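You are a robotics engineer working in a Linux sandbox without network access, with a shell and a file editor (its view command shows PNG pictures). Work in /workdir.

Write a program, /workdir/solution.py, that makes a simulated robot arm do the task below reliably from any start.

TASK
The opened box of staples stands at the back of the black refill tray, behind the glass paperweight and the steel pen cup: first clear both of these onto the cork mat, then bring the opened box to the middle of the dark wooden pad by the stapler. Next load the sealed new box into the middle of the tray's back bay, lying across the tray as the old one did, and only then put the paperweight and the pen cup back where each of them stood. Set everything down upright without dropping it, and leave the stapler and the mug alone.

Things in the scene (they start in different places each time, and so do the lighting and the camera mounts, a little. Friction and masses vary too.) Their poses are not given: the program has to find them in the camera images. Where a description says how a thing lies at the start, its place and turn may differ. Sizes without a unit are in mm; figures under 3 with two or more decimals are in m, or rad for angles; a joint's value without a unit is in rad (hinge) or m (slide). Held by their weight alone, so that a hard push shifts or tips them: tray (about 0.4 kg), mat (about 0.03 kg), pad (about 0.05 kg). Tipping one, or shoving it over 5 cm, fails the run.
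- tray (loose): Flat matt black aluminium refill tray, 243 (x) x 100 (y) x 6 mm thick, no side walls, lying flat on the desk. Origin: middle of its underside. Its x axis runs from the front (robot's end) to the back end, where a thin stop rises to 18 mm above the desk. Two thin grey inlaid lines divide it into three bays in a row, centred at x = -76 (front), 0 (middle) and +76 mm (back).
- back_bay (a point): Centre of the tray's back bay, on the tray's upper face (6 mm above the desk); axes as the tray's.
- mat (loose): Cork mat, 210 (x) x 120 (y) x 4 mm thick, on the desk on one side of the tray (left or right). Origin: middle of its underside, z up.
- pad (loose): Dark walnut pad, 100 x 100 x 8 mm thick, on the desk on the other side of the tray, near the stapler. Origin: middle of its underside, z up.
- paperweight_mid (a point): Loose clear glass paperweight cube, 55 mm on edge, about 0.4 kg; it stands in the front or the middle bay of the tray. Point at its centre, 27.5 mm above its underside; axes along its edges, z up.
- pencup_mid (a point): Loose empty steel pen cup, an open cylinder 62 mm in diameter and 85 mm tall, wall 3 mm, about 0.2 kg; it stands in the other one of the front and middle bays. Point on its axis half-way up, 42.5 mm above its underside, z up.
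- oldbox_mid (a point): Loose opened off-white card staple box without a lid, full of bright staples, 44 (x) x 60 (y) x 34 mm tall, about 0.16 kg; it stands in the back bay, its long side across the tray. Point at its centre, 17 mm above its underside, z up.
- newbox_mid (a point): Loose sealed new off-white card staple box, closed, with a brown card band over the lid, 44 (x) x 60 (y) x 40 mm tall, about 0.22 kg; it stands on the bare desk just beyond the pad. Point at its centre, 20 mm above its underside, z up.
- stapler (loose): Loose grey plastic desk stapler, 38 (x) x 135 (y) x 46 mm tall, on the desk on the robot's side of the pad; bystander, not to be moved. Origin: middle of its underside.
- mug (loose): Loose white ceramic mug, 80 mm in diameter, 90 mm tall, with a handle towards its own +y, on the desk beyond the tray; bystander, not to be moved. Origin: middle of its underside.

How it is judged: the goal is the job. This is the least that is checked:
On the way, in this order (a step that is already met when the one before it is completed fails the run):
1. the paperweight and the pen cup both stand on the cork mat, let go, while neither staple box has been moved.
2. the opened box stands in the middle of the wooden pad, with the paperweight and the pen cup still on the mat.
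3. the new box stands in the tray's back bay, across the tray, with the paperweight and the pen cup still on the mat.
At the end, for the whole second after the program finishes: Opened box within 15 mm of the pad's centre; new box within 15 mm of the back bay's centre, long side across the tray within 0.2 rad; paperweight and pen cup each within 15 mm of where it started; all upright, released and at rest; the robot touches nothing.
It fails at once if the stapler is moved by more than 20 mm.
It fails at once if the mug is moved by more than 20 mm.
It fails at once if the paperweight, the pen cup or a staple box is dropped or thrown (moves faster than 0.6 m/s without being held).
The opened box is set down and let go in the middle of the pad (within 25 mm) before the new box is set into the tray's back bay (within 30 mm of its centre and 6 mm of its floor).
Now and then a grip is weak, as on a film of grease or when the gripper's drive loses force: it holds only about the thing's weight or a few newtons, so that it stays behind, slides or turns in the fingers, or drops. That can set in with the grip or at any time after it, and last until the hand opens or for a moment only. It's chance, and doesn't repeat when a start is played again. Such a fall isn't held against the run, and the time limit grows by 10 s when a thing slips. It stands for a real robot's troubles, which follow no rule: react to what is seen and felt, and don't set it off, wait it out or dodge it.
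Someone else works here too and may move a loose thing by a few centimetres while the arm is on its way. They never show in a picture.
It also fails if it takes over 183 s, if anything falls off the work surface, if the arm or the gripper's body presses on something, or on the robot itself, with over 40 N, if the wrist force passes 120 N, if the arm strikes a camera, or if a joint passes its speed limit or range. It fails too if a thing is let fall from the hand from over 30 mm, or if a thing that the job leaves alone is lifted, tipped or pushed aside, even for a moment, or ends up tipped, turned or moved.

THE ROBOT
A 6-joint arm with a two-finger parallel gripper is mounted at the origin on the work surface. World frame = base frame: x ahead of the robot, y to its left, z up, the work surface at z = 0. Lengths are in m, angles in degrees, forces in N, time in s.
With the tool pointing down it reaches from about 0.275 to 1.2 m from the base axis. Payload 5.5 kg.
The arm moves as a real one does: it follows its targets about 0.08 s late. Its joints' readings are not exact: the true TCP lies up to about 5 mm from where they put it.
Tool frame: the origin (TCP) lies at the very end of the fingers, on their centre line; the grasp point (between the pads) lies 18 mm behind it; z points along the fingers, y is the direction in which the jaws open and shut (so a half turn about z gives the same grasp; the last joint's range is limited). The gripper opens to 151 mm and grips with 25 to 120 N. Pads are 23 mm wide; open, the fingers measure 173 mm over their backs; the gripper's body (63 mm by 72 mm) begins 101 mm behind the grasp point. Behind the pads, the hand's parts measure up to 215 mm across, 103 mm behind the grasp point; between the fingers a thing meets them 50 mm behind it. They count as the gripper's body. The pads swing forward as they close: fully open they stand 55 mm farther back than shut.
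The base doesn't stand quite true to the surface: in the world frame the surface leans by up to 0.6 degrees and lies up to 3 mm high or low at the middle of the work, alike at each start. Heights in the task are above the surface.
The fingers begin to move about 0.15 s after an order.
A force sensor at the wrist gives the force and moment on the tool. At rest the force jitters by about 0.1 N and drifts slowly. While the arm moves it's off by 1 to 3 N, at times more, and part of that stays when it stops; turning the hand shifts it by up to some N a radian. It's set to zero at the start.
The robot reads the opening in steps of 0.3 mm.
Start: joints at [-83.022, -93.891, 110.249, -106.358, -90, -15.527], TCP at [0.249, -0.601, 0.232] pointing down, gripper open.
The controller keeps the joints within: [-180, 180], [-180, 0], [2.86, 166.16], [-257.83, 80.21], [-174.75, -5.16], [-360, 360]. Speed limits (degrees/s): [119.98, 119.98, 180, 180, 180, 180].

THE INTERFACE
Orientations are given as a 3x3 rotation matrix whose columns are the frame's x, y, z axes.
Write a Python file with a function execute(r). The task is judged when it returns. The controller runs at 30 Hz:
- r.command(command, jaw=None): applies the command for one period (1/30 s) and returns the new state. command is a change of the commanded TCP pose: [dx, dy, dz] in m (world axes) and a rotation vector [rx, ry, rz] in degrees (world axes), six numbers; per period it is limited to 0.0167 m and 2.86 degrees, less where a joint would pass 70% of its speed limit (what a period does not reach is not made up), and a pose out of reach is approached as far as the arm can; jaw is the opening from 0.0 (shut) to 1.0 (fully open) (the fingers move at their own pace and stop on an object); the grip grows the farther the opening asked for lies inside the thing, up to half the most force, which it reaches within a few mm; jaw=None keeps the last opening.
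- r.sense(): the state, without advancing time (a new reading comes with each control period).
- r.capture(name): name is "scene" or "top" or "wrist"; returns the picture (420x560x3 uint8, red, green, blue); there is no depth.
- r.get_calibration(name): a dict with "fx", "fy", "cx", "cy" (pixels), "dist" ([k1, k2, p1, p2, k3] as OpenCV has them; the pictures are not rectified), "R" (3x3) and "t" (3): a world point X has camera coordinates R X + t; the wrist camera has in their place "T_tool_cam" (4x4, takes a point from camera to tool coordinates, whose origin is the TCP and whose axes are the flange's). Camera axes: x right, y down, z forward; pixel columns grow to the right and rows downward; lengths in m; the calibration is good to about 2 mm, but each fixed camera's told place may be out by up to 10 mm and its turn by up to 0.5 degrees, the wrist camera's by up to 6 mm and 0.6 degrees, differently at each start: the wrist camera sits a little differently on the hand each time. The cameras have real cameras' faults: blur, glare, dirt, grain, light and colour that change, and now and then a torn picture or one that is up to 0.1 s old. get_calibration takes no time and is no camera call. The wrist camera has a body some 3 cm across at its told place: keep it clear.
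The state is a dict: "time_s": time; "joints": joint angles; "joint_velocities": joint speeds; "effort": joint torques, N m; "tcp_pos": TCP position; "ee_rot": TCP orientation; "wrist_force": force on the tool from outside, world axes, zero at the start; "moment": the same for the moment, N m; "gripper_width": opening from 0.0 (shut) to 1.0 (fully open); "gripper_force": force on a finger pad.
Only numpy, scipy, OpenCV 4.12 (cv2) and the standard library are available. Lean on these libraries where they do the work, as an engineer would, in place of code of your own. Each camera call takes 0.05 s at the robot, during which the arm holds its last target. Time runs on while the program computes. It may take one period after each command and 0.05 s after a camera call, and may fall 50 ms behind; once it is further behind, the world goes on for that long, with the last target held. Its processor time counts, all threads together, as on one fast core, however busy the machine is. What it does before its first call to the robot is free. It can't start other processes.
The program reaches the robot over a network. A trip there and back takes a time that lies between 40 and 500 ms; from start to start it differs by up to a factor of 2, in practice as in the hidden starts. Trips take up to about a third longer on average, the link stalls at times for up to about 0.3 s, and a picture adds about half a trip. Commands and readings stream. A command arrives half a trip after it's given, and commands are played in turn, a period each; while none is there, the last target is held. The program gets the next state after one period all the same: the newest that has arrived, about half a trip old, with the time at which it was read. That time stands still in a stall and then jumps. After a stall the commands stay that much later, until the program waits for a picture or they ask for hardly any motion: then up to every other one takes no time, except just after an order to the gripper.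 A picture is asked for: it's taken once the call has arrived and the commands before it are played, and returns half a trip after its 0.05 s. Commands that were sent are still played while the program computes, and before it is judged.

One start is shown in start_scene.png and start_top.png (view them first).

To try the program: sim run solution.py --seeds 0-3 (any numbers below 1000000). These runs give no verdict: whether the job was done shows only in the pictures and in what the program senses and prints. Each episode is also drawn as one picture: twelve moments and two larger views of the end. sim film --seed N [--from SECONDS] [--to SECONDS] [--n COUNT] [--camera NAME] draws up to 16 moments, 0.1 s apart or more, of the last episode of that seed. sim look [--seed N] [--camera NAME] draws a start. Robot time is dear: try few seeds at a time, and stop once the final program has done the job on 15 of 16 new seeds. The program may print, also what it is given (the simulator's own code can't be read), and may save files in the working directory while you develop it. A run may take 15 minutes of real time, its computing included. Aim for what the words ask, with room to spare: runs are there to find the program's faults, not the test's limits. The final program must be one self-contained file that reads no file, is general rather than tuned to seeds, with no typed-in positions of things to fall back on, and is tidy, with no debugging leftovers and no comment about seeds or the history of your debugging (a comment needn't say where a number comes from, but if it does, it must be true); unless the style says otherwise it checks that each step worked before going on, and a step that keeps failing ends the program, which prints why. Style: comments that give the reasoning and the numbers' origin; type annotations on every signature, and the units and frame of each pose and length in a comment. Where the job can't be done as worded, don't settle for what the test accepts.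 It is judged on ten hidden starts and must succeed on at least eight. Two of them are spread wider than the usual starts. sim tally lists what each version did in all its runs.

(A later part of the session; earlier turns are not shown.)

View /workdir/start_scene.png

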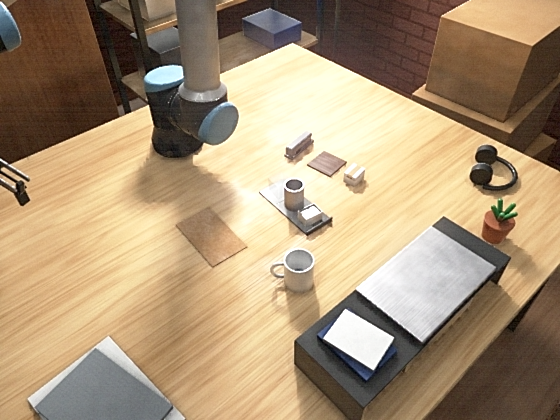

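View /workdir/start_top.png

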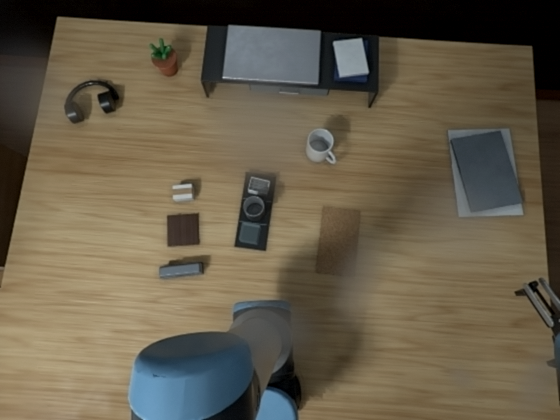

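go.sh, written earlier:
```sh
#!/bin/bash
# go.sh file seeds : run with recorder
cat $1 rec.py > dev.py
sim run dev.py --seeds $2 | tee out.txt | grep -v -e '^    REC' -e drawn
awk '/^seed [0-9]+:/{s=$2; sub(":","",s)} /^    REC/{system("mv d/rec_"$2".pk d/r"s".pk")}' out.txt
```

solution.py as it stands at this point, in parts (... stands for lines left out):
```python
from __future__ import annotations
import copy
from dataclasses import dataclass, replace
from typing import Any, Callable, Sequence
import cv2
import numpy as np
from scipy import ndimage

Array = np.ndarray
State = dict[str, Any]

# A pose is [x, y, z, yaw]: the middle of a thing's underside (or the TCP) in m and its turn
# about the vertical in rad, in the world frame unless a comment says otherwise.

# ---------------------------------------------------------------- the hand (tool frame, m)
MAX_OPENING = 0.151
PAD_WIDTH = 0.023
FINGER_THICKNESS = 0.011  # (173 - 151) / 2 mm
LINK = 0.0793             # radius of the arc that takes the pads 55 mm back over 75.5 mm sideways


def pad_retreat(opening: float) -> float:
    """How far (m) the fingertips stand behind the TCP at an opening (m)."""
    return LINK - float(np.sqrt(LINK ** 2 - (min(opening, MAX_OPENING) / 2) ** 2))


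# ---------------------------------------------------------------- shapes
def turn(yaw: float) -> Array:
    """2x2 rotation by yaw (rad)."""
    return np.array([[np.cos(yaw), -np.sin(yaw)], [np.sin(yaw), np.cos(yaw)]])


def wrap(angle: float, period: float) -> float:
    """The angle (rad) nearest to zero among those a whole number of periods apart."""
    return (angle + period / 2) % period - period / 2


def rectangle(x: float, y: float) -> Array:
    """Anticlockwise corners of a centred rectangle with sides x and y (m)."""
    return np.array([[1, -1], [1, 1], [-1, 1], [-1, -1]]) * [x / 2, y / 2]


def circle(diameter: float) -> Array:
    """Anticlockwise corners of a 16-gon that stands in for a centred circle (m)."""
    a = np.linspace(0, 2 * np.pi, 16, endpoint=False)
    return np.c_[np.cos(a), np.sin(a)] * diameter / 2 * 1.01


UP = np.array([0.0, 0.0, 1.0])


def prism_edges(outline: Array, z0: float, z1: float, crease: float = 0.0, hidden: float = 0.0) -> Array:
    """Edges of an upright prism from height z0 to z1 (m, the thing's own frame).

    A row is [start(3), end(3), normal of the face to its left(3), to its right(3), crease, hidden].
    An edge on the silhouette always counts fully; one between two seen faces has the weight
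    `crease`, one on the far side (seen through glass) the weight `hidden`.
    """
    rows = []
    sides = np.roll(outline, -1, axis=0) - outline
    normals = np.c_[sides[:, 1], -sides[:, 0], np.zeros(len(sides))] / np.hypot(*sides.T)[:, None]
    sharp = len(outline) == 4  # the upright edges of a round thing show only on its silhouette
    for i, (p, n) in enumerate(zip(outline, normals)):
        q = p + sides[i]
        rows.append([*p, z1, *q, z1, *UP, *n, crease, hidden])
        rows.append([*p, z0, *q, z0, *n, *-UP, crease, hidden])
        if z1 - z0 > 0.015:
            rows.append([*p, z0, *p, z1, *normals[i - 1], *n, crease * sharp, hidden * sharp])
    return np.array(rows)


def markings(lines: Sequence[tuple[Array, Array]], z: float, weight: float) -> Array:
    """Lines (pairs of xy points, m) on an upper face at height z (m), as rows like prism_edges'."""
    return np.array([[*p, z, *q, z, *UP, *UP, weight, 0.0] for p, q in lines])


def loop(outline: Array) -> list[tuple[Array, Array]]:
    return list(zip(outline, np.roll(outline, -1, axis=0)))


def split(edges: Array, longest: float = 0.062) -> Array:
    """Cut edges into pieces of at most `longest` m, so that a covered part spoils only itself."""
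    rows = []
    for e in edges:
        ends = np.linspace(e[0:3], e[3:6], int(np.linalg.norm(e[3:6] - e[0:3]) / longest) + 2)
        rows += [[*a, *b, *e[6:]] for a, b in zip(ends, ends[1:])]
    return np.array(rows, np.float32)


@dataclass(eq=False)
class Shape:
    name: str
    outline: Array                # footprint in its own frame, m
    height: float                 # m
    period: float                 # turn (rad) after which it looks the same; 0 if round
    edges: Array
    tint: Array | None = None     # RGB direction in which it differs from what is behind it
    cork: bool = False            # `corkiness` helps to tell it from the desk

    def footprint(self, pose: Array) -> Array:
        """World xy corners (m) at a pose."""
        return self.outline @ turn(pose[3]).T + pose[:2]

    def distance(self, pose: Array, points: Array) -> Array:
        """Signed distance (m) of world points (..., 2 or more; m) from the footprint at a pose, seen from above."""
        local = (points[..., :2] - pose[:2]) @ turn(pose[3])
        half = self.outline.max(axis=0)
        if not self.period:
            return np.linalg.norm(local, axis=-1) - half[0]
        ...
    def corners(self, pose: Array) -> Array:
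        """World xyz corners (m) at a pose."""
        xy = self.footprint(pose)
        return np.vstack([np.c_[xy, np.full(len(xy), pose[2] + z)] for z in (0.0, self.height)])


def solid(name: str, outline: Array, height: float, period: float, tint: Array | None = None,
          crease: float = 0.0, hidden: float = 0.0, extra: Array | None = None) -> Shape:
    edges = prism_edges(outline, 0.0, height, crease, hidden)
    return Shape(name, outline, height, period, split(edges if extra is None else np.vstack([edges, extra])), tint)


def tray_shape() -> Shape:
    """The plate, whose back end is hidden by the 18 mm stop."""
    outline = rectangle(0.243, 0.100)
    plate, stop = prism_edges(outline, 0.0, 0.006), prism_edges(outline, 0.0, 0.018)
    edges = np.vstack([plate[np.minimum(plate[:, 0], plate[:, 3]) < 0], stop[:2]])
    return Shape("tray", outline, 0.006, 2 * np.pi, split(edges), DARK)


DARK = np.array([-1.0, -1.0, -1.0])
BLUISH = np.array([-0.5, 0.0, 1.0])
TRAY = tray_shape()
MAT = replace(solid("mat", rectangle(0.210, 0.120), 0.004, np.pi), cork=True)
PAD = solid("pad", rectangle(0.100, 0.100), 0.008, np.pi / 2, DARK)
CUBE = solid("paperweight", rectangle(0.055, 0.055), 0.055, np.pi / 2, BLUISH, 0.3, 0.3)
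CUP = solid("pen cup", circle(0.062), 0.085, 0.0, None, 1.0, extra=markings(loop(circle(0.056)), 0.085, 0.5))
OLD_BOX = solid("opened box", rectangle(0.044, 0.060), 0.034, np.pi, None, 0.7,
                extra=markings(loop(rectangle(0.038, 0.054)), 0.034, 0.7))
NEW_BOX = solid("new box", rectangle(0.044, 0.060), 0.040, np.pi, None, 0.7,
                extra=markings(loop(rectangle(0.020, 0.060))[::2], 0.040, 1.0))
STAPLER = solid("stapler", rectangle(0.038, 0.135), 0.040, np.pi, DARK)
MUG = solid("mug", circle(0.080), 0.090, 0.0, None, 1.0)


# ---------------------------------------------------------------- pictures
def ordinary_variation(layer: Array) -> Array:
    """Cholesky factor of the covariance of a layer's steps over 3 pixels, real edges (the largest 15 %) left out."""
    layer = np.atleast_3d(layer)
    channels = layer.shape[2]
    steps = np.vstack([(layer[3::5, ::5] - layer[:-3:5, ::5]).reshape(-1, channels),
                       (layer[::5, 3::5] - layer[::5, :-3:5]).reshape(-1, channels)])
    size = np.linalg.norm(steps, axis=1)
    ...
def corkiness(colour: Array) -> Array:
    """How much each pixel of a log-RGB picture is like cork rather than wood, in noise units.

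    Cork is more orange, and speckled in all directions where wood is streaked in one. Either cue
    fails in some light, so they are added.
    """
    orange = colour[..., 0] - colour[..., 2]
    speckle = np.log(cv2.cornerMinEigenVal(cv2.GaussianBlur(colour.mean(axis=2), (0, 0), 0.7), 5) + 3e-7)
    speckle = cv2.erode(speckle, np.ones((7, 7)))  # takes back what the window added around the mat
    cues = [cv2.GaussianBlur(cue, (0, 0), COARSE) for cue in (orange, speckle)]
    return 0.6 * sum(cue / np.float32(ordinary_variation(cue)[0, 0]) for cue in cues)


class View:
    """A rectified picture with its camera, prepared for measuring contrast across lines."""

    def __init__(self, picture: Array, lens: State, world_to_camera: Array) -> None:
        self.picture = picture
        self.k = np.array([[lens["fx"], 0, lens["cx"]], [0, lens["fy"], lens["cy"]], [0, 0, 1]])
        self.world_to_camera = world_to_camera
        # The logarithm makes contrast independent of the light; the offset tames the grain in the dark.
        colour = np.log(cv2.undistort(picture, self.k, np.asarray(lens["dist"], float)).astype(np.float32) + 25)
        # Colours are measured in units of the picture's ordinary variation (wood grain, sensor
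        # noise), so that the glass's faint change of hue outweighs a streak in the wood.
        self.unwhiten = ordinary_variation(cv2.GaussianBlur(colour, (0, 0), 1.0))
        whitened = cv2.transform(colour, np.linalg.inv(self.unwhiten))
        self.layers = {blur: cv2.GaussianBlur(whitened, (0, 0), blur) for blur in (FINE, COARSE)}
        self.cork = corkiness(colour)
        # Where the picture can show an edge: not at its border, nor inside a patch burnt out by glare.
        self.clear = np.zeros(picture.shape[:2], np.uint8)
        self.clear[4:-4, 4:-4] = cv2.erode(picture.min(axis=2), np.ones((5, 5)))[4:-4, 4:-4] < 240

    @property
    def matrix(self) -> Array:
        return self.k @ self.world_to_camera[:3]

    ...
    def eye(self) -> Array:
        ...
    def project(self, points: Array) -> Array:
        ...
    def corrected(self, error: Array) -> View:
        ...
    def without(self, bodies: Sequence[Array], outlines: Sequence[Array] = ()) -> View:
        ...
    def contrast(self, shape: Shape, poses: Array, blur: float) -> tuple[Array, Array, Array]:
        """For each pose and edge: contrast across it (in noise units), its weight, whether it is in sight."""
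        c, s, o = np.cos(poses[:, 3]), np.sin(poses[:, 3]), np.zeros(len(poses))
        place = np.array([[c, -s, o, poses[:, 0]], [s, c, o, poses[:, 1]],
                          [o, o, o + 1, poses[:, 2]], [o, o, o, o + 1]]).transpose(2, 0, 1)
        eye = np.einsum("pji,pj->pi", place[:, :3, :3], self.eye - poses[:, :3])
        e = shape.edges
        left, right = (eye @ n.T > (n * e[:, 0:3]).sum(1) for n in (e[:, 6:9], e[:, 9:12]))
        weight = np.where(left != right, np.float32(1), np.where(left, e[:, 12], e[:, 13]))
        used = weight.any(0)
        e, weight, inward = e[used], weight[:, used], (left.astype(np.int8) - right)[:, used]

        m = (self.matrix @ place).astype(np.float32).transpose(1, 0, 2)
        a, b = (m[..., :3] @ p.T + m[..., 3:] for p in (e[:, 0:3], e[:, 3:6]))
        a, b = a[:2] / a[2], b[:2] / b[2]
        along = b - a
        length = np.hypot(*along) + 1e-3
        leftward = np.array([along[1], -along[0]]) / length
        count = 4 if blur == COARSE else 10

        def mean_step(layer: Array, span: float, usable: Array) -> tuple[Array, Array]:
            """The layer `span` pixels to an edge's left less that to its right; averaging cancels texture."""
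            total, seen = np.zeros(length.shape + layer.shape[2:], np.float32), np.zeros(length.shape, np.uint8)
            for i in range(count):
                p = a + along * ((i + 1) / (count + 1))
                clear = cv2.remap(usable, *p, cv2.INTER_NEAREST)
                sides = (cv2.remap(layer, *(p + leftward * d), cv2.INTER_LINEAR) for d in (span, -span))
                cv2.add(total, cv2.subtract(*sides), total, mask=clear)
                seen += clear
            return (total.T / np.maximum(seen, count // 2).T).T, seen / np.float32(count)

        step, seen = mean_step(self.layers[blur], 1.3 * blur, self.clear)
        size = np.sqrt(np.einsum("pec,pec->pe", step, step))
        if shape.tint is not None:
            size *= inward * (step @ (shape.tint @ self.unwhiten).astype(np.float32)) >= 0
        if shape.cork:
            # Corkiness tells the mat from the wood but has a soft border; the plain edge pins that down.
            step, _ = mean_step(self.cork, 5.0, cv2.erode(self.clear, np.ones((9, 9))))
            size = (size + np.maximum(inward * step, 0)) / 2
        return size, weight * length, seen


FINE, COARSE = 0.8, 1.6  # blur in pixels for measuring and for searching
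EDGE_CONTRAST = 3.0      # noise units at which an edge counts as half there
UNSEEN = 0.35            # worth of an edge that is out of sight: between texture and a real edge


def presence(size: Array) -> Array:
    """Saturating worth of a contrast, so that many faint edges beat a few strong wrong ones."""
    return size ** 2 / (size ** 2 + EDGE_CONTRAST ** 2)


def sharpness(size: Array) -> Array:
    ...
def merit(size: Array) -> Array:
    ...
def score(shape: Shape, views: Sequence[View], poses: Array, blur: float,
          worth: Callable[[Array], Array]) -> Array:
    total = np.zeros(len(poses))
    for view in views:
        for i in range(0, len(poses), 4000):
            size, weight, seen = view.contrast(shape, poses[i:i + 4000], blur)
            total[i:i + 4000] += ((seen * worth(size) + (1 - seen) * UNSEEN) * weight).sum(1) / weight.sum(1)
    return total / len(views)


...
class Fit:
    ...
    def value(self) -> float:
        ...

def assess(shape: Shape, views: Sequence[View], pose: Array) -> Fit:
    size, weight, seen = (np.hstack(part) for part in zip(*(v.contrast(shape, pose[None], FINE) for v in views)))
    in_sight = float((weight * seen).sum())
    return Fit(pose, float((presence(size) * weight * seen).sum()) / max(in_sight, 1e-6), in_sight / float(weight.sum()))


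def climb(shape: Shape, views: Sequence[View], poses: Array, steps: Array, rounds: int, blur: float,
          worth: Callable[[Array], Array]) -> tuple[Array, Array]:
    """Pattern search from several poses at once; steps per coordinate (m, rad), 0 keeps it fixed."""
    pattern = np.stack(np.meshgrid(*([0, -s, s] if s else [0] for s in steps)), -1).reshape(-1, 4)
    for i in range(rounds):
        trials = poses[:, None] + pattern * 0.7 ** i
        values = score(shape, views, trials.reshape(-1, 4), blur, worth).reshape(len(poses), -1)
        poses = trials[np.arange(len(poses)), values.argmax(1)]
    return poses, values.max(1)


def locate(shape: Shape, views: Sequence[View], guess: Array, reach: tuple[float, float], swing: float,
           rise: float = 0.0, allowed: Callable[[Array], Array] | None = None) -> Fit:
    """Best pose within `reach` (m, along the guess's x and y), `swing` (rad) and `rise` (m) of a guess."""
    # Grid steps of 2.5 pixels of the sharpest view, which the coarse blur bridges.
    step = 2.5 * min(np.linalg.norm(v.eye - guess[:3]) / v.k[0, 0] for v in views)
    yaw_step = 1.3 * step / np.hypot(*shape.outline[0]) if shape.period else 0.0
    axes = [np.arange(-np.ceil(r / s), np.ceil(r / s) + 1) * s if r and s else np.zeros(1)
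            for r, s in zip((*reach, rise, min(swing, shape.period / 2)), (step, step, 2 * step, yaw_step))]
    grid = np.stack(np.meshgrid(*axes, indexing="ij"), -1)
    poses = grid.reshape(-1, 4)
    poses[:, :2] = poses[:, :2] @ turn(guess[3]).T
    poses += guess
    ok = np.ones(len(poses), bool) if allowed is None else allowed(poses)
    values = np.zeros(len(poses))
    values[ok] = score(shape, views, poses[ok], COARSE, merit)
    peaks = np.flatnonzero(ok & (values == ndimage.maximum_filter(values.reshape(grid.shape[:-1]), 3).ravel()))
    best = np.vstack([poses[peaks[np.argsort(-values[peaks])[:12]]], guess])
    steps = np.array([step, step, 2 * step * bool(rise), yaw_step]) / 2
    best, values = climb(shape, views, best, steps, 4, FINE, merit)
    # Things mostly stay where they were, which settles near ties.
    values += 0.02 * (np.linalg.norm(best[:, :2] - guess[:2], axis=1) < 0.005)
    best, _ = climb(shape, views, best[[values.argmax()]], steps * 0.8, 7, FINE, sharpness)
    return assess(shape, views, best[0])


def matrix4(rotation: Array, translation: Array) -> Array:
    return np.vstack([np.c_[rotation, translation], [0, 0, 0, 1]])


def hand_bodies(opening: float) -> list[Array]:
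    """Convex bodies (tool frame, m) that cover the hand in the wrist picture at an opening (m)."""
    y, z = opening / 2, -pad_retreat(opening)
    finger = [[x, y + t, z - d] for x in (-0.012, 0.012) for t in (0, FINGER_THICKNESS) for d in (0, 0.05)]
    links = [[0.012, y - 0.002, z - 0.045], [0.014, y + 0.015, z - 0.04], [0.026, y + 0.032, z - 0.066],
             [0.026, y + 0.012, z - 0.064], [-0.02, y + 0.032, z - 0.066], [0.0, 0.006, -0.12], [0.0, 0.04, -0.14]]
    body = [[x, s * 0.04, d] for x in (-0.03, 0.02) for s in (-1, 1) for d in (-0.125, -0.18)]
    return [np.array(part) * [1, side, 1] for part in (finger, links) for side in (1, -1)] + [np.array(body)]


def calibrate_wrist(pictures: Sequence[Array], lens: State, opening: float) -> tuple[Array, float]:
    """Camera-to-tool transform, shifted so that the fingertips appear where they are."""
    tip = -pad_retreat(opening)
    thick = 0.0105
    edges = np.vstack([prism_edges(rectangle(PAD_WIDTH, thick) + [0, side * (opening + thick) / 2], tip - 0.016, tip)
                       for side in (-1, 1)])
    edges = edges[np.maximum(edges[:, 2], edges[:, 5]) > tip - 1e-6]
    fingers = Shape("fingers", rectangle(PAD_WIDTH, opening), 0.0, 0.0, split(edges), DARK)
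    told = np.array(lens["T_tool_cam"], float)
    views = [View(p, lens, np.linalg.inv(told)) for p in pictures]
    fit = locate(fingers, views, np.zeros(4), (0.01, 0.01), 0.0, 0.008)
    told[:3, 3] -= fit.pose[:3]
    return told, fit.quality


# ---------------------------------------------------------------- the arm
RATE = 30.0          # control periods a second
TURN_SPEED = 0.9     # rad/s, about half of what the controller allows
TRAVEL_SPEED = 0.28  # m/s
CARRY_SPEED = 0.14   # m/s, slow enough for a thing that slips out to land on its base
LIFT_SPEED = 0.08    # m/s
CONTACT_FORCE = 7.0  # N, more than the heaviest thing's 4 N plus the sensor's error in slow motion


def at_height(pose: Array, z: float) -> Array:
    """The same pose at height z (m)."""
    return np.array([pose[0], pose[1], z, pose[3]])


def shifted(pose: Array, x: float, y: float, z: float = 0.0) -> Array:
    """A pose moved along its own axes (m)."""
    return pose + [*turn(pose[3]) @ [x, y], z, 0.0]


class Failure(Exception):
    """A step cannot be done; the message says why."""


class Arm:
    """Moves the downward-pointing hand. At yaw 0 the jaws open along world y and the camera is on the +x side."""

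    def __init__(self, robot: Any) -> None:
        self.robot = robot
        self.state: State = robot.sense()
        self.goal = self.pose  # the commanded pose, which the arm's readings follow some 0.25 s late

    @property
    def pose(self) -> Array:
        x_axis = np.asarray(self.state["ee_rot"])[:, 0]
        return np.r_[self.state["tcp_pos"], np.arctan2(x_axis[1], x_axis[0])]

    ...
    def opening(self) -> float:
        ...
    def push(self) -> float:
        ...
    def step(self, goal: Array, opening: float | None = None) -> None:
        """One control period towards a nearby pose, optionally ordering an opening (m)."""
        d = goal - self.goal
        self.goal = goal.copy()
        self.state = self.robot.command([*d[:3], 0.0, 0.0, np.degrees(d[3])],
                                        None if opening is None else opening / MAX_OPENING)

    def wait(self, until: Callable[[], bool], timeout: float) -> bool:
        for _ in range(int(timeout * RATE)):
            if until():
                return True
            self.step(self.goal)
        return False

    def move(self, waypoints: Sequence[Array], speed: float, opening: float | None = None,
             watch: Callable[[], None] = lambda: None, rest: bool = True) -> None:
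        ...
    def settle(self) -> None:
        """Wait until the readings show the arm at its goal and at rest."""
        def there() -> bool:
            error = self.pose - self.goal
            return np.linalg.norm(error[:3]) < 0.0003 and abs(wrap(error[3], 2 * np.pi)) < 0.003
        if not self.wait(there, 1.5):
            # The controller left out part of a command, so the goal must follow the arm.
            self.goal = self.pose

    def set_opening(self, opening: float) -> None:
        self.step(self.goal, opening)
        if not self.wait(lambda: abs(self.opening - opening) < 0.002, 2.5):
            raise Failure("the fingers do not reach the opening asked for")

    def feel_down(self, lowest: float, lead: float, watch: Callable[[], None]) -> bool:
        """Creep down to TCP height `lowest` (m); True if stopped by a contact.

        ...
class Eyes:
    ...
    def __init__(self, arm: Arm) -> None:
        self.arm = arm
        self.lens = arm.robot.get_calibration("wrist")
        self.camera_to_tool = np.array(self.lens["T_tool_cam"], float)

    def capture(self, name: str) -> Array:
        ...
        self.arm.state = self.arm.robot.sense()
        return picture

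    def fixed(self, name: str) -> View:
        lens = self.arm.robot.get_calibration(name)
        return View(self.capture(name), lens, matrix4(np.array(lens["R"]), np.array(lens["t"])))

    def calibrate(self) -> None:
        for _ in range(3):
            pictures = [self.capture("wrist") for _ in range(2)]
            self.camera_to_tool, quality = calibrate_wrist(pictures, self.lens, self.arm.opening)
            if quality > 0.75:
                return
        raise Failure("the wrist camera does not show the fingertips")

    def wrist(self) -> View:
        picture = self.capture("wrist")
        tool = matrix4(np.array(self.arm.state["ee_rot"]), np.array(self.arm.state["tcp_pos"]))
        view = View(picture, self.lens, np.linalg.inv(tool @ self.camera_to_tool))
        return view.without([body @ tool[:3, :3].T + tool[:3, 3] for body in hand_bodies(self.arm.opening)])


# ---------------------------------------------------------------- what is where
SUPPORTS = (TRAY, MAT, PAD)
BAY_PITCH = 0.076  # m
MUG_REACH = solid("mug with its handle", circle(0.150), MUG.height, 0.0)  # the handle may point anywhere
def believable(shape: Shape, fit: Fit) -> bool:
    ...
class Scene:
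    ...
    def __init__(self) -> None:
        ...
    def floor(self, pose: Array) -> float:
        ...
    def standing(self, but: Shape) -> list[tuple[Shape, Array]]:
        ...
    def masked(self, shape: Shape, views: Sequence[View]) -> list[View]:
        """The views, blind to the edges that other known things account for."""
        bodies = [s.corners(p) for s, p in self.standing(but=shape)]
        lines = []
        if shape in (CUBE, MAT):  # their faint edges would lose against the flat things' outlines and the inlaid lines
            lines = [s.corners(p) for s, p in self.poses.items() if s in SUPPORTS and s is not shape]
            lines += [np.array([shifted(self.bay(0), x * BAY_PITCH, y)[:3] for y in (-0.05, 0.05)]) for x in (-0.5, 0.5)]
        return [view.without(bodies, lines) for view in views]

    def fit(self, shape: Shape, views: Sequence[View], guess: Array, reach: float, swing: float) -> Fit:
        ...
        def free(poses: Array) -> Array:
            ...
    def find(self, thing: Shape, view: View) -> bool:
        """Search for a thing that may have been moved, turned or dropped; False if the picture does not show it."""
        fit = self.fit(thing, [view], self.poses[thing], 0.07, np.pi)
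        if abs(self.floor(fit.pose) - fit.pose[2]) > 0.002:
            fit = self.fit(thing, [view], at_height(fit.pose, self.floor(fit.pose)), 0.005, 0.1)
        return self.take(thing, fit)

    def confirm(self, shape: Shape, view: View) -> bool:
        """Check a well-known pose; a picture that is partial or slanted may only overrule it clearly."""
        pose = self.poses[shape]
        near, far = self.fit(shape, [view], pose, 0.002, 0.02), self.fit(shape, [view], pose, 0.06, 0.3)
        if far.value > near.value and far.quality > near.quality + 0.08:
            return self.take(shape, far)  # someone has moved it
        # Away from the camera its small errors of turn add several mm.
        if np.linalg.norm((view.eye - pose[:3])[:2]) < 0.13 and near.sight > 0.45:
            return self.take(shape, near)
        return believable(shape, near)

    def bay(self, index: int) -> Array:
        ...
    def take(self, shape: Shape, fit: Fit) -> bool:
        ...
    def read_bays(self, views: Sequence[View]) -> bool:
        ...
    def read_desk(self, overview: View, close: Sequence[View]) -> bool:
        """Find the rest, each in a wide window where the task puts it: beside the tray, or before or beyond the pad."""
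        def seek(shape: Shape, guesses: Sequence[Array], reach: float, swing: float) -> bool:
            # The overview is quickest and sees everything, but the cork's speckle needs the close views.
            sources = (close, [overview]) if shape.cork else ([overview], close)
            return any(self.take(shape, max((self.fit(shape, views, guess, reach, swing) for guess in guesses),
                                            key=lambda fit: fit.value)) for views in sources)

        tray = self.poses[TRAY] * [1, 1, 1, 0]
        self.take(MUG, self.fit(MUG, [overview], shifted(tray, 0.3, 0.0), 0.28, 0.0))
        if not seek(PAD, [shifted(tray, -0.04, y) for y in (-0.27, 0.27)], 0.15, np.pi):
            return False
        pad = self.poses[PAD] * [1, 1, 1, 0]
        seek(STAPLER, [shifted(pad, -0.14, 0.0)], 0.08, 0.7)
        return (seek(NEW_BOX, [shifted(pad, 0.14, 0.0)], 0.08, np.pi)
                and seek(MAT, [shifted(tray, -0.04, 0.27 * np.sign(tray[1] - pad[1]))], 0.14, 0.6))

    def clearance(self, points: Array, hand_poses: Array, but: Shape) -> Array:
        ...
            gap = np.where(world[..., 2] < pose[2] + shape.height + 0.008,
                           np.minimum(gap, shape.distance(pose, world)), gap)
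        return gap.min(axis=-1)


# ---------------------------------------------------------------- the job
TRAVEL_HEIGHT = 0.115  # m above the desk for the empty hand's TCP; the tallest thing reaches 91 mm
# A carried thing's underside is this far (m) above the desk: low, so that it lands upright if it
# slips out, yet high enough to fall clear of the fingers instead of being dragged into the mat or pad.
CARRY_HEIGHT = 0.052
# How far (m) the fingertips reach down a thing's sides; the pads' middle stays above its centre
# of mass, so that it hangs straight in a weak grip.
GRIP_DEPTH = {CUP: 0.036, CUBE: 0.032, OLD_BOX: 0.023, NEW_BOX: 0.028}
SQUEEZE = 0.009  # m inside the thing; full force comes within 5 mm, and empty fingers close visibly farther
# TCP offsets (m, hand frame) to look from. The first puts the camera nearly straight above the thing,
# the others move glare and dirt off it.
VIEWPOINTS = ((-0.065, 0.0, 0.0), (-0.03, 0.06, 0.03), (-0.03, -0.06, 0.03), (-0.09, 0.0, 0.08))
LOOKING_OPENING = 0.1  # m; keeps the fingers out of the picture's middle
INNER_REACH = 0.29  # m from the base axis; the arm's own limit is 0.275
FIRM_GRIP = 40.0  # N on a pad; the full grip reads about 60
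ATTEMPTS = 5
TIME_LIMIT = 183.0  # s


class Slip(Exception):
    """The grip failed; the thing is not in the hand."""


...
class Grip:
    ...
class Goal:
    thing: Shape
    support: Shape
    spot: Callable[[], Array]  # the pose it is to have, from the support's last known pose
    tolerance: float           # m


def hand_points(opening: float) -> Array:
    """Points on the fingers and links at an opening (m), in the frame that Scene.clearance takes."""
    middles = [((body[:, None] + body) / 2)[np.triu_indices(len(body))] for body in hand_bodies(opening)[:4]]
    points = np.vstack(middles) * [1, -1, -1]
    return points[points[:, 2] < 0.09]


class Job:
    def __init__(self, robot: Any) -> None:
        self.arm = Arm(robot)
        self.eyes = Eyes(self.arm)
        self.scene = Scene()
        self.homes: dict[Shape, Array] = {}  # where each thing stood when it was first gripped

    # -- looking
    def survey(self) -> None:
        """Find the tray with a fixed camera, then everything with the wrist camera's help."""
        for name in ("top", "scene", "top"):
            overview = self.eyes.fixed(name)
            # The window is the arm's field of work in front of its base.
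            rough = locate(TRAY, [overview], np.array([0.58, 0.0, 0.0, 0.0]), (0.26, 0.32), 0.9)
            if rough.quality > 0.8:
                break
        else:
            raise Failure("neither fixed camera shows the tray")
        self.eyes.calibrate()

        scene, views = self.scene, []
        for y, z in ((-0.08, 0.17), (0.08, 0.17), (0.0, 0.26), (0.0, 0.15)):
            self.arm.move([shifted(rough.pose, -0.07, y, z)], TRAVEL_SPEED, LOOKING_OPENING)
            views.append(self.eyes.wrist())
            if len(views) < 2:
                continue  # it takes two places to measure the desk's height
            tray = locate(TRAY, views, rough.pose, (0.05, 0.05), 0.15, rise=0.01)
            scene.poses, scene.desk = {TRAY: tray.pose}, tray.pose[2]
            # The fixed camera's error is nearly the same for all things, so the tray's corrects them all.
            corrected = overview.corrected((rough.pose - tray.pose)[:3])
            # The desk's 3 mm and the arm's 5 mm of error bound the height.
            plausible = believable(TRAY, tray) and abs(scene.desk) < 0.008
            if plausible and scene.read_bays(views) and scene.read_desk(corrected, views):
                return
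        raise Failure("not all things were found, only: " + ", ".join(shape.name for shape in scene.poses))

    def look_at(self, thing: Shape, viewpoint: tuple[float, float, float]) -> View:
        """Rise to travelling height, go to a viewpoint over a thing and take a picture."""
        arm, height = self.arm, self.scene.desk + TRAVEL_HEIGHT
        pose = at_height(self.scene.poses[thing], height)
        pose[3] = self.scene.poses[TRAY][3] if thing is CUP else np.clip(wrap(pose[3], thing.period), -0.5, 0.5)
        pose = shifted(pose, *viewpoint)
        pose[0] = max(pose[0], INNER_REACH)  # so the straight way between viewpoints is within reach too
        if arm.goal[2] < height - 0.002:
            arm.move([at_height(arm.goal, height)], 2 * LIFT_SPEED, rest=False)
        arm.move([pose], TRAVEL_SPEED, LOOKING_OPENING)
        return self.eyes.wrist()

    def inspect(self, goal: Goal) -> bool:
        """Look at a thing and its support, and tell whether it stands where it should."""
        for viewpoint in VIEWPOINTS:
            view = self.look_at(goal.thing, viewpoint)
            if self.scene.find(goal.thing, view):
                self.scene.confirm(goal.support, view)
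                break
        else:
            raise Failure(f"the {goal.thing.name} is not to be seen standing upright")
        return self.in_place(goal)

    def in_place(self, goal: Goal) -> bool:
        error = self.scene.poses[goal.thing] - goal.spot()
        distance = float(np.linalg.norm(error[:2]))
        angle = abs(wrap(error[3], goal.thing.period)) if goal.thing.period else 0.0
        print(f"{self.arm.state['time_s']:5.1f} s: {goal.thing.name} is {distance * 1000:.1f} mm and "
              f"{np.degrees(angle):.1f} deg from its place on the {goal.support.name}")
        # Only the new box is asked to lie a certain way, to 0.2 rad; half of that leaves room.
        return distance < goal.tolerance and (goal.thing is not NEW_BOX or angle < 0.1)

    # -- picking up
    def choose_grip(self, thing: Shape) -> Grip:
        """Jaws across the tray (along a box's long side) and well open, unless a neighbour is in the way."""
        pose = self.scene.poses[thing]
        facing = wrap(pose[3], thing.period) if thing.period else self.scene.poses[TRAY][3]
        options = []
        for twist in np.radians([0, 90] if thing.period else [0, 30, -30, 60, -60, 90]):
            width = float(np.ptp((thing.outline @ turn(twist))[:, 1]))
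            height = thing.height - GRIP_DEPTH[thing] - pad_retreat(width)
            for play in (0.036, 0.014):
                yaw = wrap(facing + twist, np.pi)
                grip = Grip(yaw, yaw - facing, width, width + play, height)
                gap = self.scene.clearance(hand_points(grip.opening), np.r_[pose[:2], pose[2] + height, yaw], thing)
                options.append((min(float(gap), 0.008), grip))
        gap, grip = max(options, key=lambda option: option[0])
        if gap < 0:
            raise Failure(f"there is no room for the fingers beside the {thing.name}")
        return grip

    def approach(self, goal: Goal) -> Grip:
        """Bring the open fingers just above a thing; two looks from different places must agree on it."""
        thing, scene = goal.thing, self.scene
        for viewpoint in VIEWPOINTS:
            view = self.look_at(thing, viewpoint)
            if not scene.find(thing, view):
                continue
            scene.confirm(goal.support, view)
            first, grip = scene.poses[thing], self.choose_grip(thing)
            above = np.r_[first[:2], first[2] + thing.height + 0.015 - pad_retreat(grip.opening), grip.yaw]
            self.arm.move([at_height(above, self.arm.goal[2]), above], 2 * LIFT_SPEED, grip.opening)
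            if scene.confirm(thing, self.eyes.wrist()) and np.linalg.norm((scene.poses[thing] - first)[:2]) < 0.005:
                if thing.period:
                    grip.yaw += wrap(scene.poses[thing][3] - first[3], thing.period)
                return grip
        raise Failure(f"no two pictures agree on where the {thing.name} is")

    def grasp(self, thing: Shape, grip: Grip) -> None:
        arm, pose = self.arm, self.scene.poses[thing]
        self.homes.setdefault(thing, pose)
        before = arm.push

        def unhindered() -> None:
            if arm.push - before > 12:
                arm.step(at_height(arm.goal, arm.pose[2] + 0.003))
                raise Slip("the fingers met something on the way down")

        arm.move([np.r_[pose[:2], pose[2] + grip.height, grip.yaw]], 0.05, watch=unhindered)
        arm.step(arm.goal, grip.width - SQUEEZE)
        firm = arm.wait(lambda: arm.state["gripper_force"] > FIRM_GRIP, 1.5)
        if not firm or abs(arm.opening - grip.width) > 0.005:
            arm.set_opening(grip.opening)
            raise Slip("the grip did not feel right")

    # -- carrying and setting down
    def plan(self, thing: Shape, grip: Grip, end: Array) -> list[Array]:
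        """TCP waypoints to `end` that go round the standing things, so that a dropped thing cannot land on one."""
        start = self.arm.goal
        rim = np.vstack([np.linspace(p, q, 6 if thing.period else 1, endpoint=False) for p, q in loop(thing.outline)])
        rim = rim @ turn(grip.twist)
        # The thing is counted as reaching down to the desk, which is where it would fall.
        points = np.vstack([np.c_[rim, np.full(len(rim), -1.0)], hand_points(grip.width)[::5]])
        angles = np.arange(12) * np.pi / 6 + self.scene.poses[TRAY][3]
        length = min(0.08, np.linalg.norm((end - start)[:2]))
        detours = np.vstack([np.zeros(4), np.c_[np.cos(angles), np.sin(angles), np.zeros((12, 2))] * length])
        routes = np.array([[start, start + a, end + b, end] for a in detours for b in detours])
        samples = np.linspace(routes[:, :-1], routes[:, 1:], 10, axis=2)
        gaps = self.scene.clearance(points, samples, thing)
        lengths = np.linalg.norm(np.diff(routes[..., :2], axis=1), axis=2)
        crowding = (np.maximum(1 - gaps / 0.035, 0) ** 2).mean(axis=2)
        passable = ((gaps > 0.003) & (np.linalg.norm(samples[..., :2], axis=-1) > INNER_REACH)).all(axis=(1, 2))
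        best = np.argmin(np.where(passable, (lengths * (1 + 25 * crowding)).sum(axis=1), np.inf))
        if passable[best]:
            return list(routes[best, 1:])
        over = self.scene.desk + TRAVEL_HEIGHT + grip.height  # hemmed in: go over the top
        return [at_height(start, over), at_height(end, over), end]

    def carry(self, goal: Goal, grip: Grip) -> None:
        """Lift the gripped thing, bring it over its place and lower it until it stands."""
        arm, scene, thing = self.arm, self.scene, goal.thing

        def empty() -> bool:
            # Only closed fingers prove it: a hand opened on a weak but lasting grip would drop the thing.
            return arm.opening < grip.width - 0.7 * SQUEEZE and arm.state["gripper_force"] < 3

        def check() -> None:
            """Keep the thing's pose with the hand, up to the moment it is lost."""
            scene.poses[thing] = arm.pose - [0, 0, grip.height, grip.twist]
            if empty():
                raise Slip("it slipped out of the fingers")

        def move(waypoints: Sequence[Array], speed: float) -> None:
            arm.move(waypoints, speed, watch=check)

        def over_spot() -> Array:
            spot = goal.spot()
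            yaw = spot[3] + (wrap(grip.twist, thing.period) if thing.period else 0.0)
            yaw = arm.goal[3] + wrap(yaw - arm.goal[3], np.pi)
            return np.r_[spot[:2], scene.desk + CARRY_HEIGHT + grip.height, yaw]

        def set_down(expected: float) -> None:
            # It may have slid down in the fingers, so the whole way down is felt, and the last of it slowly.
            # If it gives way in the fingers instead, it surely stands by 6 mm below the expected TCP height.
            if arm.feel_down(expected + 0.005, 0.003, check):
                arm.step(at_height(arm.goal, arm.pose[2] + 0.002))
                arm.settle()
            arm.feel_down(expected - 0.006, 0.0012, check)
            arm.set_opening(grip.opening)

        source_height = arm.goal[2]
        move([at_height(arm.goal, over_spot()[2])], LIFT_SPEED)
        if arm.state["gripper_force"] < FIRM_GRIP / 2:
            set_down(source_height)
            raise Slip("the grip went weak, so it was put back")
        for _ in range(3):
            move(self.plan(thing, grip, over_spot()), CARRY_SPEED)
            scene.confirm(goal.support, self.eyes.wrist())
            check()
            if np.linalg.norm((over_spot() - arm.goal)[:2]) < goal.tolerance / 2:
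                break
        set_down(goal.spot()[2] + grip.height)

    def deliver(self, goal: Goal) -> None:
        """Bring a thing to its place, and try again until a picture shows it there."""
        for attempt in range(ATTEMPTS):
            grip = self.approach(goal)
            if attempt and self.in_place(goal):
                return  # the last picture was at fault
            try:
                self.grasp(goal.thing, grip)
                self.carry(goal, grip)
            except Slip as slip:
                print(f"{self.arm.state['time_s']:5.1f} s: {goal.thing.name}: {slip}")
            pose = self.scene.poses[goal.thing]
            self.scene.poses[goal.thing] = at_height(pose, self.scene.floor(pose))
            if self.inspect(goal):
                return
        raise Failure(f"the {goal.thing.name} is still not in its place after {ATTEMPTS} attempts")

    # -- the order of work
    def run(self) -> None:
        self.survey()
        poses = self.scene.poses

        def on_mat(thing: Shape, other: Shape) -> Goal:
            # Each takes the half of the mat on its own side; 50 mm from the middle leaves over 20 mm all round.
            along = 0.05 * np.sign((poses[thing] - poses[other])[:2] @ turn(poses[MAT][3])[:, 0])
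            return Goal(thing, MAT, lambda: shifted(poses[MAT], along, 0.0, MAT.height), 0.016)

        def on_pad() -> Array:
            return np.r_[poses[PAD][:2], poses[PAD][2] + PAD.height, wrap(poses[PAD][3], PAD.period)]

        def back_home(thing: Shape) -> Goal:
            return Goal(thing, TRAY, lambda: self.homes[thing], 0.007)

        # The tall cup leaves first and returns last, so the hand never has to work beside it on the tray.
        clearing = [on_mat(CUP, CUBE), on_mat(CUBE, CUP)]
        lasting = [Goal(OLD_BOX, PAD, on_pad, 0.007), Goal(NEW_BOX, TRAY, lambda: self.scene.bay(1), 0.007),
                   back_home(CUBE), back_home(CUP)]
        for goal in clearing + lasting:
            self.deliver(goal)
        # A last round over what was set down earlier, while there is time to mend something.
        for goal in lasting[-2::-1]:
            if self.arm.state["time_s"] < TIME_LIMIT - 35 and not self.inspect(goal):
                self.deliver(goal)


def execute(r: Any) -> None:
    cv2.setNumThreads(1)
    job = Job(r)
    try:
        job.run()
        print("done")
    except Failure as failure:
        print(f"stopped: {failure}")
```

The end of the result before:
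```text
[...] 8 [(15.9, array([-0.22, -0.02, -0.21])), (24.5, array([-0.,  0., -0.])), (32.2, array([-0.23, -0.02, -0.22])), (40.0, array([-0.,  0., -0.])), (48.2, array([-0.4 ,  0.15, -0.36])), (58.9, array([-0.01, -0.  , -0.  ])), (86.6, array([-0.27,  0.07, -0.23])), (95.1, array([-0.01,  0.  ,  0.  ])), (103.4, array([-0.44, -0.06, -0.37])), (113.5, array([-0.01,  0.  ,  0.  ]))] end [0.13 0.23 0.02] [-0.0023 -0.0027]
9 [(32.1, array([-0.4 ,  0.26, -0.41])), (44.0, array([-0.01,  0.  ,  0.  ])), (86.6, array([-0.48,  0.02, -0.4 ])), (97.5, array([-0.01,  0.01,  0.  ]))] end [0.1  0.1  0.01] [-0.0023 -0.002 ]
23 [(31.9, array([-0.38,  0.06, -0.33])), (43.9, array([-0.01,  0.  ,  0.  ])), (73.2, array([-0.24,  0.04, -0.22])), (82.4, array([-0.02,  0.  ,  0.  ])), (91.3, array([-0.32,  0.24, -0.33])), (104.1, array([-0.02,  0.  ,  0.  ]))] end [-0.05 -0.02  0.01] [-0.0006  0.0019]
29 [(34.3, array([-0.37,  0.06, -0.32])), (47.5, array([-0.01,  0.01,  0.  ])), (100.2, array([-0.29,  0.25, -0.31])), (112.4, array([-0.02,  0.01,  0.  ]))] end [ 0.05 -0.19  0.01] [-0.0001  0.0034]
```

```bash
cd /workdir; python3 - <<'E'
def rep(a,b):
    global s
    assert s.count(a)==1,a
    s=s.replace(a,b)
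s=open('solution.py').read()
s='''"""Swap the staple boxes in the refill tray, clearing and restoring the paperweight and the pen cup.

Every thing is found by matching the edges of its known shape to the pictures. Each of the six
transfers looks twice, grips, carries low, feels its way down, lets go and checks the result in a
new picture; it starts over if the thing slipped or stands off its place.

A pose is [x, y, z, yaw]: the middle of a thing's underside (or the TCP) in m and its turn about
the vertical in rad, in the world frame unless a comment says otherwise. Sizes are the task's,
except where a comment says they were measured.
"""
'''+s
rep('''# A pose is [x, y, z, yaw]: the middle of a thing's underside (or the TCP) in m and its turn
# about the vertical in rad, in the world frame unless a comment says otherwise.

''','')
# geometry helpers together
a=s.index('def at_height(');b=s.index('class Failure(');helpers=s[a:b];s=s[:a]+s[b:]
a=s.index('def matrix4(');b=s.index('def hand_bodies(');s=s[:a]+s[b:]
a=s.index('def hand_bodies(');b=s.index('def calibrate_wrist(');bodies=s[a:b];s=s[:a]+s[b:]
a=s.index('def hand_points(');b=s.index('class Job:');points=s[a:b];s=s[:a]+s[b:]
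bodies=bodies.replace('''that cover the hand in the wrist picture at an opening (m)."""''','''around the two fingers, their links and the gripper's body at an opening (m).

    The links' and the body's corners were drawn to cover them in the wrist picture.
    """''')
rep('# ---------------------------------------------------------------- shapes\n',bodies+points+'# ---------------------------------------------------------------- geometry\n')
rep('def rectangle(',helpers+'''def matrix4(rotation: Array, translation: Array) -> Array:
    """Homogeneous transform of a 3x3 rotation and a translation (m)."""
    return np.vstack([np.c_[rotation, translation], [0, 0, 0, 1]])


# ---------------------------------------------------------------- shapes
UP = np.array([0.0, 0.0, 1.0])


def rectangle(''')
rep('''UP = np.array([0.0, 0.0, 1.0])


def prism_edges''','def prism_edges')
rep('* diameter / 2 * 1.01\n','* diameter / 2 * 1.01  # its sides then lie on the circle on average\n')
rep('        if z1 - z0 > 0.015:\n','        if z1 - z0 > 0.015:  # shorter upright edges are only a few pixels long\n')
rep('''list[tuple[Array, Array]]:
    return list''','''list[tuple[Array, Array]]:
    """An outline's sides as pairs of corners."""
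    return list''')
rep('    edges: Array\n','    edges: Array                  # rows as prism_edges makes them\n')
rep('''    def footprint(self, pose: Array) -> Array:
        """World xy corners (m) at a pose."""
        return self.outline @ turn(pose[3]).T + pose[:2]

''','')
rep('xy = self.footprint(pose)','xy = self.outline @ turn(pose[3]).T + pose[:2]')
rep('''-> Shape:
    edges = prism_edges''','''-> Shape:
    """An upright prism (m), with `extra` edges for lines on its top."""
    edges = prism_edges''')
rep('CUP = solid(','# The inner lines are the cup\'s 3 mm wall and, as measured in pictures, the opened box\'s wall and the band.\nCUP = solid(')
rep('rectangle(0.038, 0.135), 0.040','rectangle(0.038, 0.135), 0.046')
a=s.index('FINE, COARSE =');b=s.index('def presence(');consts=s[a:b];s=s[:a]+'# ---------------------------------------------------------------- fitting shapes to pictures\n'+s[b:]
rep('-- pictures\n','-- pictures\n'+consts)
rep('        self.picture = picture\n','')
rep('        self.world_to_camera = world_to_camera\n','        self.world_to_camera = world_to_camera  # 4x4, m\n')
rep('''    def matrix(self) -> Array:
''','''    def matrix(self) -> Array:
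        """3x4 projection from world m to pixels."""
''')
rep('''        e = shape.edges
''','''        # Which of an edge's two faces the camera sees decides its weight and its inner side.
        e = shape.edges
''')
rep('''        m = (self.matrix @ place)''','''        # Its ends a and b in pixels, as [coordinate, pose, edge].
        m = (self.matrix @ place)''')
rep('''-> Array:
    total = np.zeros(len(poses))
    for view in views:
        for i in range(0, len(poses), 4000):
''','''-> Array:
    """Mean worth of a shape's edges at each pose, over all views."""
    total = np.zeros(len(poses))
    for view in views:
        for i in range(0, len(poses), 4000):  # in batches, as cv2.remap limits the size of its maps
''')
rep('''-> Fit:
    size, weight, seen = (np.h''','''-> Fit:
    """How well the views bear out one pose."""
    size, weight, seen = (np.h''')
rep('''    return Fit(pose, float((presence(size) * weight * seen).sum()) / max(in_sight, 1e-6), in_sight / float(weight.sum()))''','''    shown = float((presence(size) * weight * seen).sum())
    return Fit(pose, shown / max(in_sight, 1e-6), in_sight / float(weight.sum()))''')
rep('rounds: int, blur: float,\n          worth','rounds: int,\n          worth')
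rep('trials.reshape(-1, 4), blur, worth)','trials.reshape(-1, 4), FINE, worth)')
rep('steps, 4, FINE, merit)','steps, 4, merit)')
rep('7, FINE, sharpness)','7, sharpness)')
rep('''    """Camera-to-tool transform, shifted so that the fingertips appear where they are."""
    tip = -pad_retreat(opening)
    thick = 0.0105
''','''    """Camera-to-tool transform (m), shifted so that the fingertips appear where they are, and the fit's quality.

    The told mount is up to 6 mm out; the fingertips' known place at an opening (m) shows by how much.
    """
    tip = -pad_retreat(opening)
    thick = 0.0105  # m, a fingertip as measured in the picture
''')
rep('''    edges = edges[np.maximum(edges[:, 2], edges[:, 5]) > tip - 1e-6]
''','''    edges = edges[np.maximum(edges[:, 2], edges[:, 5]) > tip - 1e-6]  # the other end is no real edge
''')
rep('# m/s, slow enough for a thing that slips out to land on its base','# m/s, slow so that a thing that slips out has little cause to tumble')
rep("LIFT_SPEED = 0.08    # m/s\n","LIFT_SPEED = 0.08    # m/s\nREACH_SPEED = 0.05   # m/s, while the open fingers pass down a thing's sides\n")
rep("grip.yaw]], 0.05, watch","grip.yaw]], REACH_SPEED, watch")
rep('''    def pose(self) -> Array:
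''','''    def pose(self) -> Array:
        """The TCP's last reported pose."""
''')
rep('"""m"""','"""Gap between the pads, m."""')
rep('''timeout: float) -> bool:
''','''timeout: float) -> bool:
        """Hold still until a condition is met; False after `timeout` s."""
''')
rep('''        """Wait until the readings show the arm at its goal and at rest."""''','''        """Wait until the readings show the arm at its goal, but for the 0.6 mm (measured) that a load sags it."""''')
rep('< 0.0003 and abs(wrap(error[3], 2 * np.pi)) < 0.003','< 0.0012 and abs(wrap(error[3], 2 * np.pi)) < 0.005')
rep('''    def set_opening(self, opening: float) -> None:
''','''    def set_opening(self, opening: float) -> None:
        """Open the fingers to `opening` (m) and wait for them."""
''')
rep('''self.lens["T_tool_cam"], float)

''','''self.lens["T_tool_cam"], float)  # 4x4, m

''')
rep('''    def wrist(self) -> View:
''','''    def wrist(self) -> View:
        """A view from the resting hand, blind to the hand itself."""
''')
rep('''    def calibrate(self) -> None:
''','''    def calibrate(self) -> None:
        """Correct the wrist camera's mount; the fingers must be over bare desk, as they are at the start."""
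''')
rep('''            lines += [np.array([shifted(self.bay(0), x * BAY_PITCH, y)[:3] for y in (-0.05, 0.05)]) for x in (-0.5, 0.5)]''','''            lines += [np.array([shifted(self.bay(0), x, y)[:3] for y in (-0.05, 0.05)])
                      for x in (-BAY_PITCH / 2, BAY_PITCH / 2)]''')
rep('self.poses[thing], 0.07, np.pi)','self.poses[thing], 0.08, np.pi)  # a few cm, with room to spare')
rep('''        # Away from the camera its small errors of turn add several mm.
''','''        # Refine it only from nearly straight above: farther out, the camera's errors add several mm.
''')
rep('''        tray = self.poses[TRAY] * [1, 1, 1, 0]
''','''        # The windows' middles (m) are offsets along the world's axes. The bystanders only steer the
        # carrying round them, so the job can go on if one of them is not seen.
        tray = self.poses[TRAY] * [1, 1, 1, 0]
''')
rep('''low, so that it lands upright if it
# slips out, yet high enough to fall clear of the fingers instead of being dragged into the mat or pad.''','''low, to keep a fall short, yet high
# enough for it to fall clear of the fingers instead of being dragged into the mat or the pad.''')
rep('FIRM_GRIP = 40.0  # N on a pad; the full grip reads about 60\nATTEMPTS = 5\n','FIRM_GRIP = 40.0  # N on a pad; the full grip reads about 60\nATTEMPTS = 5  # per transfer\n')
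rep('''        for y, z in ((-0.08, 0.17)''','''        # TCP offsets (m, tray frame) that put the camera over the tray; the last two only in case of doubt.
        for y, z in ((-0.08, 0.17)''')
rep('''    def in_place(self, goal: Goal) -> bool:
''','''    def in_place(self, goal: Goal) -> bool:
        """Report and judge the thing's last known pose."""
''')
rep('''            for play in (0.036, 0.014):
''','''            for play in (0.036, 0.014):  # m that the opening is wider than the thing
''')
rep('''        gap, grip = max(options''','''        # Gaps over 8 mm count alike, so the first option wins whenever it has room.
        gap, grip = max(options''')
rep('''            above = np.r_[first[:2], first[2] + thing.height + 0.015 - pad_retreat(grip.opening), grip.yaw]
''','''            tips = first[2] + thing.height + 0.015  # height of the fingertips for the second look, m
            above = np.r_[first[:2], tips - pad_retreat(grip.opening), grip.yaw]
''')
rep('''grip: Grip) -> None:
        arm, pose =''','''grip: Grip) -> None:
        """Go down around the thing and close on it; the opening and the pad force must bear the grip out."""
        arm, pose =''')
rep("if arm.push - before > 12:","if arm.push - before > 2 * CONTACT_FORCE:  # the sensor errs more at this speed")
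rep('''        angles = np.arange(12)''','''        # Routes of three legs: out of the start and into the end in any of twelve directions, or directly.
        angles = np.arange(12)''')
rep('''        crowding = (np.max''','''        # Gaps under 35 mm, a thing's possible move by someone else, make a leg dearer.
        crowding = (np.max''')
rep('''        def empty() -> bool:
            # Only closed fingers prove it: a hand opened on a weak but lasting grip would drop the thing.
            return arm.opening < grip.width - 0.7 * SQUEEZE and arm.state["gripper_force"] < 3

        def check() -> None:
            """Keep the thing's pose with the hand, up to the moment it is lost."""
            scene.poses[thing] = arm.pose - [0, 0, grip.height, grip.twist]
            if empty():
                raise Slip("it slipped out of the fingers")
''','''        def follow() -> None:
            scene.poses[thing] = arm.pose - [0, 0, grip.height, grip.twist]

        def check() -> None:
            """Keep the thing's pose with the hand as long as the pads feel it, and notice its loss."""
            force = arm.state["gripper_force"]
            # Only closed fingers prove a loss: opening a weak but lasting grip would drop the thing.
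            if arm.opening < grip.width - 0.7 * SQUEEZE and force < 3:
                raise Slip("it slipped out of the fingers")
            if force > 0.5:
                follow()
''')
rep('''        def over_spot() -> Array:
''','''        def over_spot() -> Array:
            """TCP pose that holds the thing at carrying height over its place."""
''')
rep('''            arm.feel_down(expected - 0.006, 0.0012, check)
''','''            arm.feel_down(expected - 0.006, 0.0012, check)
            follow()
''')
rep('''        for _ in range(3):
            move(self.plan''','''        for _ in range(3):  # the place may have been moved while the arm was on its way
            move(self.plan''')
rep('''    def run(self) -> None:
''','''    def run(self) -> None:
        """Tolerances are 7 mm, under half of the 15 mm asked, and 16 mm on the mat, where it need only fit."""
''')
rep('''while there is time to mend something.''','''while there is time (35 s) to mend something.''')
rep('''    cv2.setNumThreads(1)
''','''    cv2.setNumThreads(1)  # the time of all threads is added up, so more of them gain nothing
''')
open('solution.py','w').write(s)
s=open('rec.py').read()
rep('_fits=[];','''_vi=View.__init__
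def _init(s,p,*a): s.picture=p;_vi(s,p,*a)
View.__init__=_init
_fits=[];''')
open('rec.py','w').write(s)
E
awk 'length>120{print FILENAME": "FNR}' solution.py; python3 -c "
import ast
t=ast.parse(open('solution.py').read())
for n in ast.walk(t):
    if isinstance(n,ast.FunctionDef):
        assert n.returns is not None and all(a.annotation or a.arg=='self' for a in n.args.args),n.name
import solution;print('ok')"; ./go.sh solution.py 7;  (cat solution.py; sed 's/PLAN/{2:-.075,4:-.07,6:-.04,8:.04}/' drop.py) > e2.py; ./go.sh e2.py 8
```

```text
ok
seed 7: ran (111.87 s, 9.64 s of it while the program computed)
  peaks (forces smoothed over 0.04 s; joint_speed as a share of its limit): {'wrist_N': 35.4, 'joint_speed': 0.39}
  printed:
     23.4 s: pen cup is 5.0 mm and 0.0 deg from its place on the mat
     39.4 s: paperweight is 2.0 mm and 0.2 deg from its place on the mat
     57.1 s: opened box is 1.3 mm and 0.9 deg from its place on the pad
     72.5 s: new box is 2.3 mm and 0.8 deg from its place on the tray
     89.2 s: paperweight is 1.5 mm and 0.8 deg from its place on the tray
    105.2 s: pen cup is 1.5 mm and 0.0 deg from its place on the tray
    106.3 s: paperweight is 1.5 mm and 0.1 deg from its place on the tray
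    107.9 s: new box is 2.4 mm and 0.9 deg from its place on the tray
    110.0 s: opened box is 1.0 mm and 1.7 deg from its place on the pad
    done
1 run
seed 8: ran (148.28 s, 12.64 s of it while the program computed)
  peaks (forces smoothed over 0.04 s; joint_speed as a share of its limit): {'wrist_N': 20.76, 'joint_speed': 0.37}; upsets: ['mat was moved 16 mm at 13.9 s']
  printed:
     22.2 s: pen cup is 15.8 mm and 0.0 deg from its place on the mat
    FORCED DROP 29.925 [0.4226 0.166  0.0689 0.0176]
     30.4 s: paperweight: it slipped out of the fingers
     32.3 s: paperweight is 74.8 mm and 15.8 deg from its place on the mat
     35.2 s: paperweight is 74.3 mm and 16.4 deg from its place on the mat
     46.7 s: paperweight is 1.5 mm and 2.9 deg from its place on the mat
     53.3 s: opened box: it slipped out of the fingers
     55.2 s: opened box is 336.6 mm and 6.1 deg from its place on the pad
     58.1 s: opened box is 337.4 mm and 6.0 deg from its place on the pad
     60.5 s: opened box: it slipped out of the fingers
     62.4 s: opened box is 340.8 mm and 5.4 deg from its place on the pad
     65.3 s: opened box is 341.4 mm and 5.1 deg from its place on the pad
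     78.2 s: opened box is 1.5 mm and 0.4 deg from its place on the pad
    FORCED DROP 86.475 [ 0.5697 -0.0319  0.057   0.1152]
     87.0 s: new box: it slipped out of the fingers
     88.9 s: new box is 62.4 mm and 5.9 deg from its place on the tray
     92.1 s: new box is 62.6 mm and 8.4 deg from its place on the tray
    102.5 s: new box is 2.8 mm and 2.0 deg from its place on the tray
    118.7 s: paperweight is 2.0 mm and 0.3 deg from its place on the tray
    FORCED DROP 126.3917 [0.5061 0.0618 0.0934 0.1456]
    127.0 s: pen cup: it slipped out of the fingers
    128.5 s: pen cup is 11.4 mm and 0.0 deg from its place on the tray
    131.2 s: pen cup is 11.8 mm and 0.0 deg from its place on the tray
    141.3 s: pen cup is 0.6 mm and 0.0 deg from its place on the tray
    142.5 s: paperweight is 1.9 mm and 0.3 deg from its place on the tray
    144.1 s: new box is 2.6 mm and 1.6 deg from its place on the tray
    146.4 s: opened box is 1.0 mm and 0.3 deg from its place on the pad
    done
1 run
```

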